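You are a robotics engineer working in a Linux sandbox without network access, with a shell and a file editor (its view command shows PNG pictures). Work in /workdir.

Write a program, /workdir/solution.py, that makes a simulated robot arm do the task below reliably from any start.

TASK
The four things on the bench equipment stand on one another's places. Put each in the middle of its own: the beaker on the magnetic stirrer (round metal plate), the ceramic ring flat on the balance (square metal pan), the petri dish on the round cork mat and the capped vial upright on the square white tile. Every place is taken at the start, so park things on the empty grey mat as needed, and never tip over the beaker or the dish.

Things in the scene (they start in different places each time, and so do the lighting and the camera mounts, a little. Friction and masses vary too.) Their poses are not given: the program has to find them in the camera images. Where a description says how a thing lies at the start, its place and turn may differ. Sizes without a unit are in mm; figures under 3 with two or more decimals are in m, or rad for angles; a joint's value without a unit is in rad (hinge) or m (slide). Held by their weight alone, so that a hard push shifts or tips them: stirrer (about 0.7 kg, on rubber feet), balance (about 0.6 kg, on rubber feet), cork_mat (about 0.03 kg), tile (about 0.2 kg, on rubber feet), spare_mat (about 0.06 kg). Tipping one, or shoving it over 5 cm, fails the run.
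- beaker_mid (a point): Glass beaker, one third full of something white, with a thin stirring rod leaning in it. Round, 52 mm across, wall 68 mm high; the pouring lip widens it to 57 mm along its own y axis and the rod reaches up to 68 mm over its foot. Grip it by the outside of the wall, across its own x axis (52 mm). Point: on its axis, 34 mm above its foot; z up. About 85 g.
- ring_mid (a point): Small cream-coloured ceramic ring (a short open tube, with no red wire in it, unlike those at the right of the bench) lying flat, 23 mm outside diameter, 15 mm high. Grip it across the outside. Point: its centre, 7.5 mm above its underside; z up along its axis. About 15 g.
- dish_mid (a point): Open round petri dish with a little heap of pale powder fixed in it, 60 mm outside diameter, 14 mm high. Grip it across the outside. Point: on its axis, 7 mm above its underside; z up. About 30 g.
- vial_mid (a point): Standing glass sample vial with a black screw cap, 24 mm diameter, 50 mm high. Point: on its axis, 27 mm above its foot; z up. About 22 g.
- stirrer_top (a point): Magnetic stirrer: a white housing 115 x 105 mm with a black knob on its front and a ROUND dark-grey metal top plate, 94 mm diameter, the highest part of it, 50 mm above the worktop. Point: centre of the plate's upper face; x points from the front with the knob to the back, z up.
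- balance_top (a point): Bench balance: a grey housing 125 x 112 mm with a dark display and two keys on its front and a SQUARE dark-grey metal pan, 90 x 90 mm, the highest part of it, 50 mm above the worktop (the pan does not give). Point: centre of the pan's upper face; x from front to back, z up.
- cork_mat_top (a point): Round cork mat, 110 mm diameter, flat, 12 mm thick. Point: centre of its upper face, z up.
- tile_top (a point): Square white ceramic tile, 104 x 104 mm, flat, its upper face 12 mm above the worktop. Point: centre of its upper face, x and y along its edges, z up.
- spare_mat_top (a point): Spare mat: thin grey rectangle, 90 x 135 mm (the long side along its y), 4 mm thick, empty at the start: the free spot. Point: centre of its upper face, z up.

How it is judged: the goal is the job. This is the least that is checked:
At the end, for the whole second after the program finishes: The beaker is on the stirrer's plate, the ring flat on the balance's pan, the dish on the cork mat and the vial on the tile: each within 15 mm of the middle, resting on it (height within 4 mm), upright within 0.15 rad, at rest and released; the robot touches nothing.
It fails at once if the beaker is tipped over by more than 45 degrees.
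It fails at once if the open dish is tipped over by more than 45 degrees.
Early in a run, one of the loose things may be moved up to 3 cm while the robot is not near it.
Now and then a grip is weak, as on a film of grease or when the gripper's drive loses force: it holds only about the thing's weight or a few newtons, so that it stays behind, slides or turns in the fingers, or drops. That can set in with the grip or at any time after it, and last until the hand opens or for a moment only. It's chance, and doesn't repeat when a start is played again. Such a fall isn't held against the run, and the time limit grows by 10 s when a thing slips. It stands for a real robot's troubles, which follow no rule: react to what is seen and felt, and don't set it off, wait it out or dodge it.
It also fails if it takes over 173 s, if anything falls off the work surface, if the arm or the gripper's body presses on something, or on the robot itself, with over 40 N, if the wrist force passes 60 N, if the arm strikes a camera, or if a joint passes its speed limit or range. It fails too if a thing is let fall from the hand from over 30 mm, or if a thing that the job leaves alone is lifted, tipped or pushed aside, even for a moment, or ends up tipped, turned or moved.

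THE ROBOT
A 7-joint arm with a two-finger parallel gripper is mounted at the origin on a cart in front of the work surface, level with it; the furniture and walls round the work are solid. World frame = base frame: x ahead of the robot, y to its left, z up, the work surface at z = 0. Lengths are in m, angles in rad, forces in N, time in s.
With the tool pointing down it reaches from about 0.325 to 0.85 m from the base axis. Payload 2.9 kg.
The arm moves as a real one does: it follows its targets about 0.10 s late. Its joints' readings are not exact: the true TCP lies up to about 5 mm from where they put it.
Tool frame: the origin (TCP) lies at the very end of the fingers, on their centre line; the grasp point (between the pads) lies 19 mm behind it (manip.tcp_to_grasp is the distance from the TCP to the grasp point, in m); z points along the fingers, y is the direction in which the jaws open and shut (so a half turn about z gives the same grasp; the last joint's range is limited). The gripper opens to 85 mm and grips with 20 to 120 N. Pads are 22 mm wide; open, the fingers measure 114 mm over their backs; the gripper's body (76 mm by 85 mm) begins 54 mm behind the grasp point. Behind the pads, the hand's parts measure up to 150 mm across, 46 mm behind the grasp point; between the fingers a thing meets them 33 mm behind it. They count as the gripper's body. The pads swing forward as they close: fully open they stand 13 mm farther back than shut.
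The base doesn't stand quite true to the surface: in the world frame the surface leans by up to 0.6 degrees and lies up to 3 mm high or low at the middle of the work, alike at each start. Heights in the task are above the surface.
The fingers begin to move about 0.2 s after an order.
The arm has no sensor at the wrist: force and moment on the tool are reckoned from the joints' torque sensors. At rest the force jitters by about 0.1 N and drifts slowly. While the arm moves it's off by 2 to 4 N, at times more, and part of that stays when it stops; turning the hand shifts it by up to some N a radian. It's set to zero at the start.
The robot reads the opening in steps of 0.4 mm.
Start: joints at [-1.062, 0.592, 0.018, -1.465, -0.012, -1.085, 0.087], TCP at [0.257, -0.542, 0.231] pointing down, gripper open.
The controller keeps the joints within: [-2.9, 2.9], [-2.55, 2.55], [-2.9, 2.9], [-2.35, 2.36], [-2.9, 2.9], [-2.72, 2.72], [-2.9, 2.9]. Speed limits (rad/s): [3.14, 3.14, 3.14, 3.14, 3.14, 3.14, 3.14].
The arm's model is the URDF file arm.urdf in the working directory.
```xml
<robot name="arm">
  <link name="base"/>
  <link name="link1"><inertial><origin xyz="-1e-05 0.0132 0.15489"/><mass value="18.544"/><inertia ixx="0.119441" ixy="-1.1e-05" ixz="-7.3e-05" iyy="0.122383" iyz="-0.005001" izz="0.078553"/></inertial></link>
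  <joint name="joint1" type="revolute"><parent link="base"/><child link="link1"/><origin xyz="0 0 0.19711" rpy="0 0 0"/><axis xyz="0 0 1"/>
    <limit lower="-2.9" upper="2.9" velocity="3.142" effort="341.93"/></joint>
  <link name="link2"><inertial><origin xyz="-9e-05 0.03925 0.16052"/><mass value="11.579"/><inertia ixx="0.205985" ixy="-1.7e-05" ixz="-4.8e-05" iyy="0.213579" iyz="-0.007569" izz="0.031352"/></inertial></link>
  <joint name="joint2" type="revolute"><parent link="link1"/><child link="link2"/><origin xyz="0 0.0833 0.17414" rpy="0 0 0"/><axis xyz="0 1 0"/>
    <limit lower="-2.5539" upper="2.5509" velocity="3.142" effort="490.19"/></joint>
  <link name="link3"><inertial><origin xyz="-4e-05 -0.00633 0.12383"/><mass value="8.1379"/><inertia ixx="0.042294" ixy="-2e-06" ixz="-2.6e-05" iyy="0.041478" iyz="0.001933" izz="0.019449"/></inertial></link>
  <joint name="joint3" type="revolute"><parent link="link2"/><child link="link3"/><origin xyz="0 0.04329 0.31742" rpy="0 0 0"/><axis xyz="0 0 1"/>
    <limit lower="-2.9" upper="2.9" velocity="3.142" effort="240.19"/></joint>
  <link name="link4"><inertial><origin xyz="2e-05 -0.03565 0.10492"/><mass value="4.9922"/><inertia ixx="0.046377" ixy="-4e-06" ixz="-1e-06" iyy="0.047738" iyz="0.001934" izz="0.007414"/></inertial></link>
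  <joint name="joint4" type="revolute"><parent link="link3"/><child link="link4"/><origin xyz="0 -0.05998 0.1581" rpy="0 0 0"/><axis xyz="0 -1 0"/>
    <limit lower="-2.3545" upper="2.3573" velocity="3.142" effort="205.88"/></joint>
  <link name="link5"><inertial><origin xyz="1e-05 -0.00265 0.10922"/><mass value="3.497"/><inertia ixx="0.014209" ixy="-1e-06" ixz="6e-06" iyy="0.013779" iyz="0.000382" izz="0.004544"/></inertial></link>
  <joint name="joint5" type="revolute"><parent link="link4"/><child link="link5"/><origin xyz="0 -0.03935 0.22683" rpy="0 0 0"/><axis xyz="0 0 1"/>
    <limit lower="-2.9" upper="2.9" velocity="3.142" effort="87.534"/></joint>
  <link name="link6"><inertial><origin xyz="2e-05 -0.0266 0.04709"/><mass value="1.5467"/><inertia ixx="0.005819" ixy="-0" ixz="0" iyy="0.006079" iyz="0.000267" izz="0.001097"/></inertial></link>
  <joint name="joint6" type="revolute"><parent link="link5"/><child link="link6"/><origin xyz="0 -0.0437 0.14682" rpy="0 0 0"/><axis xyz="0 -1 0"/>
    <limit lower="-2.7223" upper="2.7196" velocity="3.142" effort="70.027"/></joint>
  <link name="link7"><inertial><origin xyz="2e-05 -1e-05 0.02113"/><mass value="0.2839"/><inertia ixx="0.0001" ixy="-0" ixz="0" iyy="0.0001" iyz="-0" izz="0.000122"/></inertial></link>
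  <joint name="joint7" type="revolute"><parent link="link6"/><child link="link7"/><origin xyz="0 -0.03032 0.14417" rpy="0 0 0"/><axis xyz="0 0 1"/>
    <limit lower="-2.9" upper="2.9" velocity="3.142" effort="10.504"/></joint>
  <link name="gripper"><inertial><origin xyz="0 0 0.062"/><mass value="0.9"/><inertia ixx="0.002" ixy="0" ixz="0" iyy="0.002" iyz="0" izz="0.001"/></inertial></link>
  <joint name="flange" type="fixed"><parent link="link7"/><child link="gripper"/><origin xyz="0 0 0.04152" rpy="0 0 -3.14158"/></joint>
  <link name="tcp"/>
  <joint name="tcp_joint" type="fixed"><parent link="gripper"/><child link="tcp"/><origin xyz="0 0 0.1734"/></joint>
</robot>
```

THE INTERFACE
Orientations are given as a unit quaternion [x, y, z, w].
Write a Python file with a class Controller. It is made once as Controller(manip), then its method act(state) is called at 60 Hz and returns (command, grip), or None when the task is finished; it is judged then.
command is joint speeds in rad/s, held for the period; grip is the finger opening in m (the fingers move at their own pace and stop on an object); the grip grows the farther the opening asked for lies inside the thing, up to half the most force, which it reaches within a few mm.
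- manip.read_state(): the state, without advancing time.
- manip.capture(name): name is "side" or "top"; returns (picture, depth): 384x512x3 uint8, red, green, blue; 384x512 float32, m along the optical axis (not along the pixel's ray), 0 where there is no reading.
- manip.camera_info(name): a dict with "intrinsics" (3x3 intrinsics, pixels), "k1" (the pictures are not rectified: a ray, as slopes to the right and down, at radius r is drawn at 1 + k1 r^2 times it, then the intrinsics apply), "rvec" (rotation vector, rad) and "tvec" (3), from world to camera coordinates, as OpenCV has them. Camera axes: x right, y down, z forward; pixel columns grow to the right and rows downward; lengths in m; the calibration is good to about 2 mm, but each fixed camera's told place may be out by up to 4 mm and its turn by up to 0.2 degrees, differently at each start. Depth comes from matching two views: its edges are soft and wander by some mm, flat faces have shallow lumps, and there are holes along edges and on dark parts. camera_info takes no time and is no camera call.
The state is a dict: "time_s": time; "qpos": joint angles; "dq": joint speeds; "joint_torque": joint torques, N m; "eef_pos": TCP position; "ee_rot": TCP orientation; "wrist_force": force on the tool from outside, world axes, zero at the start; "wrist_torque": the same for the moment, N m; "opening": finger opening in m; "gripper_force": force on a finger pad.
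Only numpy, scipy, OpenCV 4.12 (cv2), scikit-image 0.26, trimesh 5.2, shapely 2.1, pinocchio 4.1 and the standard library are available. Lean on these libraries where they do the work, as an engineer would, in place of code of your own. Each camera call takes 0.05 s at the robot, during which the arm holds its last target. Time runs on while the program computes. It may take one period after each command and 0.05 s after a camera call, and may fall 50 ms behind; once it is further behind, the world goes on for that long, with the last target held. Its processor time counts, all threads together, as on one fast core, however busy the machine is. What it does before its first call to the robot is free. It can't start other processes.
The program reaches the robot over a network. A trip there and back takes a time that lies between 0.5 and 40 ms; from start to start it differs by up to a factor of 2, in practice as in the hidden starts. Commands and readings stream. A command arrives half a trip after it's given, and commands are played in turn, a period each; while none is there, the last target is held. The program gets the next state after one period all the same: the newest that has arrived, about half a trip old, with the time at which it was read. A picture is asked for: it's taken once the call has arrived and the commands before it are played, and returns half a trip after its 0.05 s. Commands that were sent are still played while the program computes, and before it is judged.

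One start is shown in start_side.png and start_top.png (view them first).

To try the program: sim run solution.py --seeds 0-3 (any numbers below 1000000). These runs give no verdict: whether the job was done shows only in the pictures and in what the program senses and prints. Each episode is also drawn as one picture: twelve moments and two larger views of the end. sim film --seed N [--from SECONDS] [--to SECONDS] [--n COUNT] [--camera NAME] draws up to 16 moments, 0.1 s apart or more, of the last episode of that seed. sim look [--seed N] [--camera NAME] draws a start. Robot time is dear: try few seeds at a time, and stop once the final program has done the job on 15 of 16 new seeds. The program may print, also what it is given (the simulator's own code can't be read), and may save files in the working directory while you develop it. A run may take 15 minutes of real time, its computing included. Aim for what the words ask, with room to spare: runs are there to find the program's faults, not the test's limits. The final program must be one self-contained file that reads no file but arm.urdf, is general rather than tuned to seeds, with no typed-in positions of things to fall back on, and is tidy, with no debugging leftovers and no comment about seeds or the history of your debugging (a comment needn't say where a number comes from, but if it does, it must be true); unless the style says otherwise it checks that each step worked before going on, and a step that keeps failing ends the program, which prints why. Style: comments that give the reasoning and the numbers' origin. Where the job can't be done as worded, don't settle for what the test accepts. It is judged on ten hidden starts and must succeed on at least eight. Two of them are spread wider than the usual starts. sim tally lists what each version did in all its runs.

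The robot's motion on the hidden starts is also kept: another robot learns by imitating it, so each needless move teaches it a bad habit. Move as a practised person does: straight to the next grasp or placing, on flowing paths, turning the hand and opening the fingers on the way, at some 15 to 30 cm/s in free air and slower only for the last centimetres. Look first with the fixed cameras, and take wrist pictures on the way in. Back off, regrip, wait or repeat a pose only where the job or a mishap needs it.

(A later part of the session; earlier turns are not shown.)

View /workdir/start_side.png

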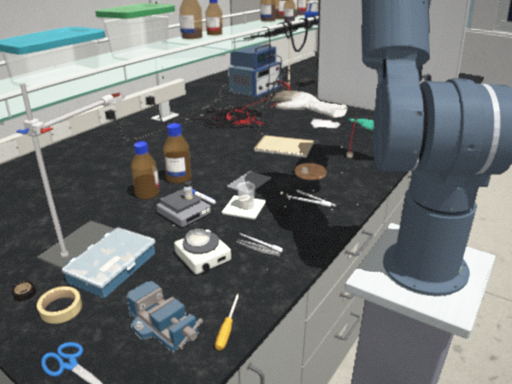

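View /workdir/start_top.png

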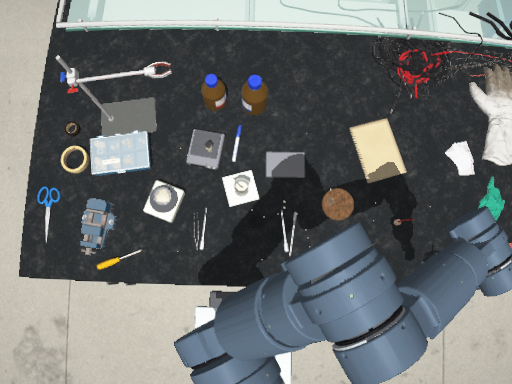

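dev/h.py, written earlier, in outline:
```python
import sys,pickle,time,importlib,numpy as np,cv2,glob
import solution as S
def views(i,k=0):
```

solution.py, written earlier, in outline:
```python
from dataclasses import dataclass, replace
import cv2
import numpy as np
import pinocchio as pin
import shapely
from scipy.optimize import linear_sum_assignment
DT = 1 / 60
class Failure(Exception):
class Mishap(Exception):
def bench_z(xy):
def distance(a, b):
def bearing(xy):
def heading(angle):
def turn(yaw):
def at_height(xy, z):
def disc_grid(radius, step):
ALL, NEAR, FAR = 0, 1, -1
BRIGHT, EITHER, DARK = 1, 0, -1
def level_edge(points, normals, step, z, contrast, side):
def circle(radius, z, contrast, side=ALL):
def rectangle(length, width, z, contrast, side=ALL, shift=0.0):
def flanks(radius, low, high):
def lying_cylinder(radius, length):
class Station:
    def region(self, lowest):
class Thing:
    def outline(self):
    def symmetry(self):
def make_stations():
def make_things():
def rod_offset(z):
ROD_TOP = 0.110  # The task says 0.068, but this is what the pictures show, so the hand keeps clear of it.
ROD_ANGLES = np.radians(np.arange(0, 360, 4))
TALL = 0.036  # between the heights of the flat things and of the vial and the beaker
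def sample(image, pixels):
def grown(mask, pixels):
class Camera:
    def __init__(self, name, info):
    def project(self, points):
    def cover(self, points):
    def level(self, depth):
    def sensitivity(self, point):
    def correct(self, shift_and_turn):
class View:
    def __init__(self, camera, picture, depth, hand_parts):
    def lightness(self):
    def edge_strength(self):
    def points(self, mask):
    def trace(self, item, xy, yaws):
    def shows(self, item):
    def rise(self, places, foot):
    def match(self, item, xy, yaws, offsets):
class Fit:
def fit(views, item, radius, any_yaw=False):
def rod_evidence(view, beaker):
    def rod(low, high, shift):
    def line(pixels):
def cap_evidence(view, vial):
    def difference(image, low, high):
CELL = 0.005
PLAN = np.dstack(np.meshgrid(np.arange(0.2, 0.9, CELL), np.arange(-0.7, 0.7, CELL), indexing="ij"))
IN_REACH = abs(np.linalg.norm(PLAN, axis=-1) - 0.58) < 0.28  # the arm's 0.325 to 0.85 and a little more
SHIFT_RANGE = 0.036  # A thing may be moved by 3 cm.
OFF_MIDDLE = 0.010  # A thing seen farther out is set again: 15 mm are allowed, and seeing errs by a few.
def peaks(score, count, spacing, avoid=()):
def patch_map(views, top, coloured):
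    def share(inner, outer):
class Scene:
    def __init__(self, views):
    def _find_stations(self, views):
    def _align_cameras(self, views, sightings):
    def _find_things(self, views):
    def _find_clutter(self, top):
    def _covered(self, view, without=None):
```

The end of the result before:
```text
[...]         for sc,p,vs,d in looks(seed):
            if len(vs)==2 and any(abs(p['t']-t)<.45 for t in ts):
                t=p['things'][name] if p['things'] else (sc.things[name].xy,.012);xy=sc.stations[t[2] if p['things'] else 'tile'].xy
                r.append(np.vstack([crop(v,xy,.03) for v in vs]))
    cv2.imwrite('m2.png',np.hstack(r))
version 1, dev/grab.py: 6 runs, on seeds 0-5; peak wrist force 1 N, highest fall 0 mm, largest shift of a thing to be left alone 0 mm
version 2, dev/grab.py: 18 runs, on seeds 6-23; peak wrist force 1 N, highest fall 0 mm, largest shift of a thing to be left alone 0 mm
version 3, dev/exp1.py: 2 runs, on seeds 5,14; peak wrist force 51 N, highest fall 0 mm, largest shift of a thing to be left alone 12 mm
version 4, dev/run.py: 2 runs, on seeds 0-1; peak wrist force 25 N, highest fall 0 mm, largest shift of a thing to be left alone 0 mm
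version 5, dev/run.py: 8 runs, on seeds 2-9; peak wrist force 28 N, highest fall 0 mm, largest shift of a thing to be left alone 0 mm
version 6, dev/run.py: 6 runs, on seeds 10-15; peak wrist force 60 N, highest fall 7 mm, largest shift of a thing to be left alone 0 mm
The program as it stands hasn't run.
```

```bash
cd /workdir && sed -n 678,832p solution.py
```

```bash
cd /workdir && sed -n 1095,1140p solution.py
```

```text
                             if thing.lying or distance(thing.xy, self.stations[thing.goal].xy) > OFF_MIDDLE},
                            hand, True)
        if cost == np.inf:
            raise Failure("no place is free")
        return move


# ------------------------------------------------------------------------------------------------ paths
FREE_SPEED = 0.27
RISE_SPEED = 0.18
ACCELERATION = 0.9
# Contact is stiff and the arm stops late: a touch costs about 10 N for each cm/s, against a limit of 60 N.
CAREFUL_SPEED = 0.03  # where a touch is possible
CREEP_SPEED = 0.01  # where it is expected
MARGIN = 0.020  # The arm strays up to about 12 mm from a fast path.
OVERLAP = 9  # A stroke covers only a few mm in its first and last periods, so strokes may overlap that long.


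def attitude(yaw, tilt):
    """The hand pointing down, tilted about the direction in which the jaws close."""
    return pin.rpy.rpyToMatrix(np.pi, float(tilt), float(yaw))


def pad_setback(opening):
    """How far the fingertips stand behind the TCP: an arc through the task's 13 mm and a touch at 70 mm open."""
    return np.sqrt(0.057 ** 2 - 0.006 ** 2) - np.sqrt(0.057 ** 2 - (opening / 2 - 0.006) ** 2)


def hand_discs(yaw, tilt, opening, load=None):
    """The underside of the hand as level discs: rows of x, y and height from the TCP, and radius.

    load is the radius of a held thing and how far it hangs below the TCP.
    """
    half = opening / 2
    pairs = [(half + 0.007, 0.012, 0.012), (half + 0.012, 0.050, 0.014), (max(half + 0.014, 0.046), 0.065, 0.020)]
    middle = [(0, 0.012, 0.012), (0, 0.115, 0.045), (0, 0.16, 0.045), (0, 0.22, 0.04), (0, 0.28, 0.04), (0, 0.36, 0.07)]
    aside, back, radius = np.array(middle + pairs + [(-y, b, r) for y, b, r in pairs]).T
    centres = np.c_[0 * aside, aside, -back] @ attitude(yaw, tilt).T
    discs = np.c_[centres[:, :2], centres[:, 2] - radius, radius]
    return np.vstack([discs, (0, 0, -load[1], load[0])]) if load else discs


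def gaps_beside(obstacles, discs, xy):
    """The heights of the obstacles near the hand, and their level distances from each disc."""
    near = obstacles[np.hypot(*(obstacles[:, :2] - xy).T) < (np.hypot(*discs[:, :2].T) + discs[:, 3]).max() + 0.04]
    gaps = np.linalg.norm(near[:, None, :2] - xy - discs[:, :2], axis=-1) - discs[:, 3]
    return near[:, 2:] + bench_z(xy), np.maximum(gaps, 0)


def clearance(obstacles, discs, point):
    tops, gaps = gaps_beside(obstacles, discs, point[:2])
    return np.hypot(gaps, np.maximum(point[2] + discs[:, 2] - tops, 0)).min(initial=1.0)


def clear_height(obstacles, discs, xy, margin):
    """The lowest height of the TCP over xy that keeps the hand a margin away from everything."""
    tops, gaps = gaps_beside(obstacles, discs, xy)
    needed = tops - discs[:, 2] + np.sqrt(np.maximum(margin ** 2 - gaps ** 2, 0))
    return needed[gaps < margin].max(initial=bench_z(xy) + margin - discs[:, 2].min())


def stroke(length, top_speed, slow_ends=()):
    """The distance covered after each period of a smooth straight move.

    slow_ends holds pairs of a speed and the length of the last stretch that keeps to it. The speed eases
    off towards these in proportion to the distance left, because the arm overshoots a harder stop.
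    """
    steps, speed, left = [0.0], 0.0, length
    while left > 1e-5:
        speed = min([top_speed, speed + ACCELERATION * DT, np.sqrt(2 * ACCELERATION * left)]
                    + [slow + 4.5 * max(left - stretch, 0) for slow, stretch in slow_ends])
        steps.append(min(speed * DT, left))
        left -= steps[-1]
    window = np.hanning(13)[1:-1]
    return np.cumsum(np.convolve(steps, window / window.sum()))


def arch(obstacles, discs_at, start, end, swing, slow_ends):
    """A path made of three strokes, up, across and down, overlapped as far as the obstacles allow.

    It stays as low as it can, so that a thing that slips doesn't fall far. discs_at gives the hand's discs
    for a share of the way across, on which the hand also turns by the angle swing. Returns the points, the
    share at each, and the index of the point at which the hand is about to come down between things.
    """
    def floor(share):
        return clear_height(obstacles, discs_at(share), start[:2] + share * (end - start)[:2], MARGIN)

    length = max(distance(start, end), 0.2 * swing, 1e-3)  # This keeps turns under 1.4 rad/s.
    across = stroke(length, FREE_SPEED) / length
    checks = np.arange(OVERLAP, max(len(across) - OVERLAP, OVERLAP + 1), 3)
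    floors = np.array([floor(0)] + [floor(across[k]) for k in checks] + [floor(1)])
    checks = np.r_[OVERLAP, checks, len(across) - OVERLAP]
    cruise = max(start[2], end[2], floors.max() + 0.008)
    up, down = stroke(cruise - start[2], RISE_SPEED), stroke(cruise - end[2], RISE_SPEED, slow_ends)
    across_from = max((np.searchsorted(up, floors - start[2]) - checks).max(), 0)
    down_to = np.searchsorted(down, cruise - floors)
    down_from = max((across_from + checks - down_to).max(), len(up) - 2 * OVERLAP, 0)
    ticks = np.arange(max(len(up), across_from + len(across), down_from + len(down)))
    rise, share, fall = (part[np.clip(ticks - first, 0, len(part) - 1)]
                         for part, first in ((up, 0), (across, across_from), (down, down_from)))
    points = at_height(start[:2] + share[:, None] * (end - start)[:2], start[2] + rise - fall)
    return points, share, down_from + down_to[-1]


class Arm:
    """Keeps the joints' targets, of which the commanded speeds are the changes."""

    # The controller's targets begin at the task's start joints. The first readings sag 8 mm below them.
    START = (-1.062, 0.592, 0.018, -1.465, -0.012, -1.085, 0.087)
    # Averaged over ten starts, things set down were seen this much farther out and round than the readings said.
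    FARTHER, ROUND = 0.003, 0.005
    # Joint 3 is the spare one. Kept all but still, it holds the elbow up, out of the way of the bench.
    FREEDOM = np.array([1, 1, 0.05, 1, 1, 1, 1])
    TOP_SPEED = 2.5  # of the 3.14 rad/s allowed

    def __init__(self):
        self.model = pin.buildModelFromUrdf("arm.urdf")
        self.data = self.model.createData()
        self.tcp = self.model.getFrameId("tcp")
        self.joints = np.array(self.START)
        reading, self.rotation = self._pose(self.joints)
        self.point = self.true_point(reading)

    def true_point(self, reading):
        return turn(self.ROUND) @ (reading + self.FARTHER * np.r_[heading(bearing(reading)), 0])

    def _pose(self, joints):
        pin.framesForwardKinematics(self.model, self.data, joints)
        return self.data.oMf[self.tcp].translation.copy(), self.data.oMf[self.tcp].rotation.copy()

    def move_to(self, point, rotation):
        """The joint speeds that take the target to a nearby pose in one period."""
        joints = self.joints.copy()
        for _ in range(3):
            reading, turned = self._pose(joints)
            error = np.r_[point - self.true_point(reading), pin.log3(rotation @ turned.T)]
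            jacobian = self.FREEDOM * pin.computeFrameJacobian(self.model, self.data, joints, self.tcp,
                                                               pin.LOCAL_WORLD_ALIGNED)
            joints += self.FREEDOM * (jacobian.T @ np.linalg.solve(jacobian @ jacobian.T + 1e-5 * np.eye(6), error))
        joints = np.clip(joints, self.model.lowerPositionLimit + 0.03, self.model.upperPositionLimit - 0.03)
        step = (joints - self.joints) / max(1.0, abs(joints - self.joints).max() / (self.TOP_SPEED * DT))
        if np.linalg.norm(point - self.true_point(self._pose(self.joints + step)[0])) > 0.01:
            raise Failure("the arm can't reach there")
        self.joints, self.point, self.rotation = self.joints + step, np.array(point), rotation
        return step / DT


# ------------------------------------------------------------------------------------------------ the job
MAX_OPENING = 0.085
FINGER_ROOM = 0.028  # added to a thing's width: 14 mm a side, for errors of a few mm
SQUEEZE = 0.003  # Asking for this much less than the width grips firmly, and the fingers visibly close on a loss.
TOUCH_FORCE = 5.0  # In slow descents the force strays under 4 N from its running mean.
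BUMP_FORCE = 18.0  # about twice the most that it reads in free motion
OVERRUN = 0.004  # A weak grip can't pass on the touch, so a placing ends this far past where it is expected.
RIGHTING_TILT = np.pi / 4  # half the quarter turn at the grasp and half at the placing, to clear the bench at both
```

```text
        self.scene.set_down(thing, point[:2], self.yaw - self.grasp_yaw)
        self.held, self.grip = None, opening

    # -------------------------------------------------------------------------------------------- checks
    def _recover(self, thing):
        """After a mishap, free the hand and find out where the thing is now."""
        opening = min(thing.width + FINGER_ROOM, MAX_OPENING)
        if self.held:
            hand = self.arm.true_point(self.state["eef_pos"])
            self._let_go(thing, hand, opening)
            # If it left the fingertips just over the ground it is still standing there, under the hand.
            fall = hand[2] - bench_z(hand) - thing.foot - thing.height
            thing.missing = fall > 0.02 or self.tilt != 0
        else:
            self.grip = opening
            yield from self._wait(1.0, lambda: self.state["opening"] > thing.width + 0.003)
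            thing.checked = False
        yield from self._rise(0.02)
        if not (thing.missing or thing.lying):
            self._survey()
        thing.missing = thing.missing or thing.lying or not thing.checked

    def _search(self, thing):
        for other_side in (False, True):
            yield from self._step_aside(thing.xy, other_side)
            self._survey(without=thing)
            if self.scene.search(thing, self._look()):
                return
        raise Failure(f"the {thing.name} can't be found" + ("" if thing.lying_length else " standing upright"))

    def _check_result(self):
        """Lift the hand clear and look. It moves farther only if a thing hasn't been seen since it was set down."""
        yield from self._rise()
        self._survey()
        for thing in self.scene.things.values():
            if not thing.checked:
                yield from self._step_aside(thing.xy)
                self._survey()
```

```bash
cd /workdir && cat > dev/h.py <<'E'
import sys,pickle,time,importlib,numpy as np,cv2,glob,os
sys.path.insert(0,'/workdir')
import solution as S
np.set_printoptions(precision=3,suppress=True,linewidth=200)
def views(i,k=0):
    d=pickle.load(open(f'/workdir/dev/data/s{i}.pkl','rb'))
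    return [S.View(S.Camera(c,d[c+'_info']),*d[c][k],[]) for c in ('top','side')]
def draw(v,sc,z=2):
    im=cv2.resize(v.colour[...,::-1].astype(np.uint8),None,fx=z,fy=z,interpolation=cv2.INTER_CUBIC)
    cols=((0,0,255),(0,255,0),(255,0,0),(255,0,255),(0,255,255))
    for grp in (sc.stations,sc.things):
        for it,col in zip(grp.values(),cols):
            px,_,w=v.trace(it,it.xy,[it.yaw])
            for u in px[0][w[0]>0]:
                x,y=((u+.5)*z-.5).round().astype(int)
                if 0<=y<im.shape[0] and 0<=x<im.shape[1]: im[y,x]=col
    return im
if __name__=='__main__':
    rows=[];a,b=int(sys.argv[1]),int(sys.argv[2])
    EX=[264,280,332,308,160,328,52,164,240,80,284,344,92,200,336,92,312,224,256,268,276,268,288,276]
    for i in range(a,b):
        vs=views(i);t=time.time();sc=S.Scene(vs);t=time.time()-t
        print(i,round(t,2),[(n,t.place,t.missing) for n,t in sc.things.items()],round(np.degrees(sc.things['beaker'].yaw)),EX[i],[round(np.degrees((s.yaw+np.pi)%(2*np.pi)-np.pi)) for s in list(sc.stations.values())[:2]],len(sc.clutter))
        rows.append(draw(vs[1],sc)[280:600,280:780])
    cv2.imwrite('/workdir/dev/m.png',np.vstack([np.hstack(rows[i:i+4]) for i in range(0,len(rows),4)]))
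E
cd dev && python3 h.py 0 24
```

```text
0 0.62 [('beaker', 'cork mat', False), ('ring', 'tile', False), ('dish', 'stirrer', False), ('vial', 'balance', False)] 268 264 [-20, 9] 3299
1 0.59 [('beaker', 'cork mat', False), ('ring', 'tile', False), ('dish', 'balance', False), ('vial', 'stirrer', False)] 280 280 [18, -4] 3268
2 0.6 [('beaker', 'cork mat', False), ('ring', 'tile', False), ('dish', 'balance', False), ('vial', 'stirrer', False)] 336 332 [-18, -19] 3152
3 0.6 [('beaker', 'tile', False), ('ring', 'cork mat', False), ('dish', 'balance', False), ('vial', 'stirrer', False)] 304 308 [3, -14] 3233
4 0.61 [('beaker', 'tile', False), ('ring', 'cork mat', False), ('dish', 'balance', False), ('vial', 'stirrer', False)] 148 160 [-17, -13] 3309
5 0.62 [('beaker', 'cork mat', False), ('ring', 'tile', False), ('dish', 'stirrer', False), ('vial', 'balance', False)] 328 328 [-9, -19] 3090
6 0.56 [('beaker', 'tile', False), ('ring', 'cork mat', False), ('dish', 'balance', False), ('vial', 'stirrer', False)] 48 52 [-5, -7] 3059
7 0.6 [('beaker', 'tile', False), ('ring', 'cork mat', False), ('dish', 'balance', False), ('vial', 'stirrer', False)] 164 164 [-12, 13] 3375
8 0.6 [('beaker', 'cork mat', False), ('ring', 'tile', False), ('dish', 'stirrer', False), ('vial', 'balance', False)] 240 240 [10, -5] 3204
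9 0.59 [('beaker', 'tile', False), ('ring', 'cork mat', False), ('dish', 'stirrer', False), ('vial', 'balance', False)] 76 80 [11, 17] 3213
10 0.59 [('beaker', 'tile', False), ('ring', 'cork mat', False), ('dish', 'balance', False), ('vial', 'stirrer', False)] 288 284 [-15, 14] 3078
11 0.61 [('beaker', 'tile', False), ('ring', 'cork mat', False), ('dish', 'balance', False), ('vial', 'stirrer', False)] 344 344 [-18, -16] 3337
12 0.56 [('beaker', 'tile', False), ('ring', 'cork mat', False), ('dish', 'balance', False), ('vial', 'stirrer', False)] 92 92 [-14, -16] 3238
13 0.6 [('beaker', 'tile', False), ('ring', 'cork mat', False), ('dish', 'stirrer', False), ('vial', 'balance', False)] 204 200 [-9, -21] 3141
14 0.58 [('beaker', 'tile', False), ('ring', 'cork mat', False), ('dish', 'stirrer', False), ('vial', 'balance', False)] 336 336 [15, 11] 3297
15 0.58 [('beaker', 'cork mat', False), ('ring', 'tile', False), ('dish', 'stirrer', False), ('vial', 'balance', False)] 92 92 [-19, -6] 3231
16 0.62 [('beaker', 'cork mat', False), ('ring', 'tile', False), ('dish', 'stirrer', False), ('vial', 'balance', False)] 312 312 [-7, 14] 3130
17 0.63 [('beaker', 'cork mat', False), ('ring', 'tile', False), ('dish', 'balance', False), ('vial', 'stirrer', False)] 220 224 [-5, 4] 3297
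18 0.62 [('beaker', 'cork mat', False), ('ring', 'tile', False), ('dish', 'balance', False), ('vial', 'stirrer', False)] 256 256 [-17, 3] 3147
19 0.55 [('beaker', 'tile', False), ('ring', 'cork mat', False), ('dish', 'stirrer', False), ('vial', 'balance', False)] 268 268 [-16, 1] 2979
20 0.62 [('beaker', 'cork mat', False), ('ring', 'tile', False), ('dish', 'stirrer', False), ('vial', 'balance', False)] 276 276 [1, 20] 3171
21 0.61 [('beaker', 'tile', False), ('ring', 'cork mat', False), ('dish', 'stirrer', False), ('vial', 'balance', False)] 272 268 [-17, -16] 3062
22 0.58 [('beaker', 'tile', False), ('ring', 'cork mat', False), ('dish', 'balance', False), ('vial', 'stirrer', False)] 284 288 [6, 13] 3194
23 0.59 [('beaker', 'cork mat', False), ('ring', 'tile', False), ('dish', 'balance', False), ('vial', 'stirrer', False)] 276 276 [-16, -12] 3193
```

```bash
cd /workdir && cat > dev/fake.py <<'E'
# offline dry run with a kinematic stand-in for the robot and frozen pictures
from h import *
import os;os.chdir('/workdir')
class M:
    def __init__(s,i): s.d=pickle.load(open(f'/workdir/dev/data/s{i}.pkl','rb'))
    def camera_info(s,c): return s.d[c+'_info']
    def capture(s,c): return s.d[c][0]
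class C(S.Controller):
    def _survey(s,*a,**k):
        for t in s.scene.things.values(): t.checked=True
    def _pick(s,t):
        s.w=t.width;s.mv.append(t.name+('(L)' if t.lying else ''));yield from super()._pick(t)
        s.mv[-1]+=f'[{np.degrees(s.tilt):.0f}]' if s.tilt else ''
    def _place(s,t,st):
        s.mv[-1]+='>'+st.name[:5];yield from super()._place(t,st)
S.Scene.tt=S.Scene.track_thing
def run(i,hook=None):
    S.Scene.track_thing=S.Scene.tt
    c=C(M(i));c.mv=[];c.w=0;op=.085;P=[];T=[];V=[];Q=[]
    for k in range(12000):
        op=max(op+np.clip(c.grip-op,-.002,.002),c.w if c.grip<c.w and op>=c.w else 0)
        t=time.time();r=c.act(dict(time_s=k/60,wrist_force=np.zeros(3),opening=op,gripper_force=20*(op>c.grip+.0005 and op<=c.w),eef_pos=c.arm.point));T.append(time.time()-t)
        S.Scene.track_thing=lambda *a:None
        if r is None:break
        P.append(c.arm.point);V.append(r[0]);Q.append(c.arm.joints)
    return c,np.array(P),np.array(V),np.array(Q),np.array(T)
if __name__=='__main__':
  img=np.full((1500,1900,3),255,np.uint8)
  for row,i in enumerate(map(int,sys.argv[1:])):
    c,P,V,Q,T=run(i)
    sp=np.linalg.norm(np.diff(P,axis=0),axis=1)*60
    print(i,round(len(P)/60,1),c.mv,'vmax',sp.max().round(2),'qd',np.abs(V).max().round(2),np.sort(T)[-4:].round(3),abs(Q).max(0).round(2))
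    if row<5:
        s=np.r_[0,np.cumsum(np.linalg.norm(np.diff(P[:,:2],axis=0),axis=1))]
        cv2.polylines(img,[np.c_[s*480,280+300*row-P[:,2]*480*2].astype(np.int32)],False,(0,0,255));cv2.line(img,(0,280+300*row),(1900,280+300*row),(0,0,0))
        cv2.polylines(img,[np.c_[np.arange(len(sp))*.9,100+300*row-sp*300].astype(np.int32)],False,(255,0,0))
  cv2.imwrite('dev/m.png',img)
E
cd dev && python3 fake.py $(seq 0 23)
```

```text
0 37.3 ['ring>spare', 'vial>tile', 'ring>balan', 'dish>spare', 'beaker>stirr', 'dish>cork '] vmax 0.32 qd 0.92 [0.015 0.016 0.016 0.621] [1.06 0.95 0.02 2.06 0.03 1.08 2.33]
1 32.5 ['dish>spare', 'ring>balan', 'vial>tile', 'beaker>stirr', 'dish>cork '] vmax 0.32 qd 0.78 [0.016 0.016 0.017 0.612] [1.06 1.06 0.02 1.98 0.03 1.08 1.98]
2 29.4 ['ring>spare', 'vial>tile', 'beaker>stirr', 'dish>cork ', 'ring>balan'] vmax 0.32 qd 0.93 [0.013 0.015 0.017 0.626] [1.06 0.98 0.02 1.91 0.03 1.14 1.77]
3 35.0 ['ring>spare', 'dish>cork ', 'ring>balan', 'vial>spare', 'beaker>stirr', 'vial>tile'] vmax 0.32 qd 0.95 [0.013 0.013 0.017 0.617] [1.06 1.05 0.02 2.09 0.03 1.09 1.81]
4 38.4 ['vial>spare', 'beaker>stirr', 'vial>tile', 'dish>spare', 'ring>balan', 'dish>cork '] vmax 0.32 qd 0.79 [0.015 0.016 0.017 0.642] [1.06 0.99 0.02 2.03 0.03 1.13 1.24]
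5 33.8 ['dish>spare', 'beaker>stirr', 'dish>cork ', 'ring>spare', 'vial>tile', 'ring>balan'] vmax 0.32 qd 0.81 [0.013 0.013 0.016 0.616] [1.06 0.97 0.02 1.97 0.03 1.08 1.24]
6 41.4 ['dish>spare', 'ring>balan', 'dish>cork ', 'beaker>spare', 'vial>tile', 'beaker>stirr'] vmax 0.32 qd 1.51 [0.015 0.016 0.017 0.573] [1.06 1.02 0.02 2.29 0.04 1.08 1.97]
7 34.6 ['dish>spare', 'ring>balan', 'dish>cork ', 'vial>spare', 'beaker>stirr', 'vial>tile'] vmax 0.32 qd 1.45 [0.014 0.014 0.016 0.636] [1.06 1.03 0.02 2.11 0.03 1.08 1.71]
8 34.5 ['dish>spare', 'beaker>stirr', 'dish>cork ', 'ring>spare', 'vial>tile', 'ring>balan'] vmax 0.32 qd 1.09 [0.014 0.015 0.015 0.619] [1.06 0.96 0.02 2.13 0.05 1.08 1.52]
9 33.6 ['ring>spare', 'dish>cork ', 'beaker>stirr', 'vial>tile', 'ring>balan'] vmax 0.32 qd 1.05 [0.015 0.016 0.018 0.64 ] [1.06 1.02 0.02 2.14 0.03 1.08 2.37]
10 35.0 ['beaker>spare', 'vial>tile', 'beaker>stirr', 'dish>spare', 'ring>balan', 'dish>cork '] vmax 0.32 qd 0.76 [0.013 0.013 0.014 0.606] [1.06 0.96 0.02 2.1  0.03 1.08 1.97]
11 40.6 ['vial>spare', 'beaker>stirr', 'vial>tile', 'dish>spare', 'ring>balan', 'dish>cork '] vmax 0.32 qd 1.06 [0.017 0.018 0.019 0.613] [1.06 1.02 0.02 2.27 0.05 1.11 1.88]
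12 42.4 ['beaker>spare', 'vial>tile', 'beaker>stirr', 'dish>spare', 'ring>balan', 'dish>cork '] vmax 0.32 qd 0.91 [0.016 0.016 0.017 0.584] [1.06 1.03 0.02 2.15 0.04 1.11 2.21]
13 28.7 ['dish>spare', 'beaker>stirr', 'vial>tile', 'ring>balan', 'dish>cork '] vmax 0.32 qd 1.82 [0.012 0.015 0.016 0.605] [1.06 1.   0.02 1.88 0.03 1.08 1.78]
14 29.0 ['vial>spare', 'ring>balan', 'dish>cork ', 'beaker>stirr', 'vial>tile'] vmax 0.32 qd 1.5 [0.014 0.015 0.018 0.577] [1.06 0.99 0.02 2.12 0.03 1.08 1.69]
15 37.4 ['vial>spare', 'ring>balan', 'vial>tile', 'dish>spare', 'beaker>stirr', 'dish>cork '] vmax 0.32 qd 0.85 [0.014 0.015 0.015 0.575] [1.06 1.08 0.02 2.12 0.04 1.08 2.19]
16 34.1 ['vial>spare', 'ring>balan', 'vial>tile', 'dish>spare', 'beaker>stirr', 'dish>cork '] vmax 0.32 qd 0.75 [0.013 0.015 0.015 0.597] [1.06 1.05 0.02 2.05 0.03 1.08 1.76]
17 30.5 ['dish>spare', 'ring>balan', 'vial>tile', 'beaker>stirr', 'dish>cork '] vmax 0.32 qd 1.22 [0.014 0.017 0.017 0.683] [1.06 1.08 0.02 2.01 0.04 1.08 1.67]
18 29.9 ['dish>spare', 'ring>balan', 'vial>tile', 'beaker>stirr', 'dish>cork '] vmax 0.32 qd 1.01 [0.013 0.014 0.017 0.66 ] [1.06 1.07 0.02 1.89 0.03 1.08 2.1 ]
19 32.5 ['beaker>spare', 'vial>tile', 'ring>balan', 'dish>cork ', 'beaker>stirr'] vmax 0.32 qd 0.87 [0.015 0.016 0.016 0.595] [1.06 0.95 0.02 2.27 0.04 1.08 2.36]
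20 37.8 ['ring>spare', 'vial>tile', 'ring>balan', 'dish>spare', 'beaker>stirr', 'dish>cork '] vmax 0.32 qd 0.82 [0.015 0.017 0.018 0.654] [1.06 1.02 0.02 2.03 0.03 1.08 2.1 ]
21 31.0 ['dish>spare', 'beaker>stirr', 'vial>tile', 'ring>balan', 'dish>cork '] vmax 0.32 qd 0.86 [0.014 0.016 0.018 0.668] [1.06 0.93 0.02 2.08 0.03 1.08 2.29]
22 37.1 ['ring>spare', 'dish>cork ', 'ring>balan', 'vial>spare', 'beaker>stirr', 'vial>tile'] vmax 0.32 qd 0.86 [0.015 0.016 0.017 0.662] [1.06 1.01 0.02 2.15 0.04 1.08 2.03]
23 31.1 ['dish>spare', 'ring>balan', 'vial>tile', 'beaker>stirr', 'dish>cork '] vmax 0.32 qd 0.7 [0.014 0.016 0.019 0.67 ] [1.06 0.88 0.02 2.05 0.03 1.08 2.21]
```

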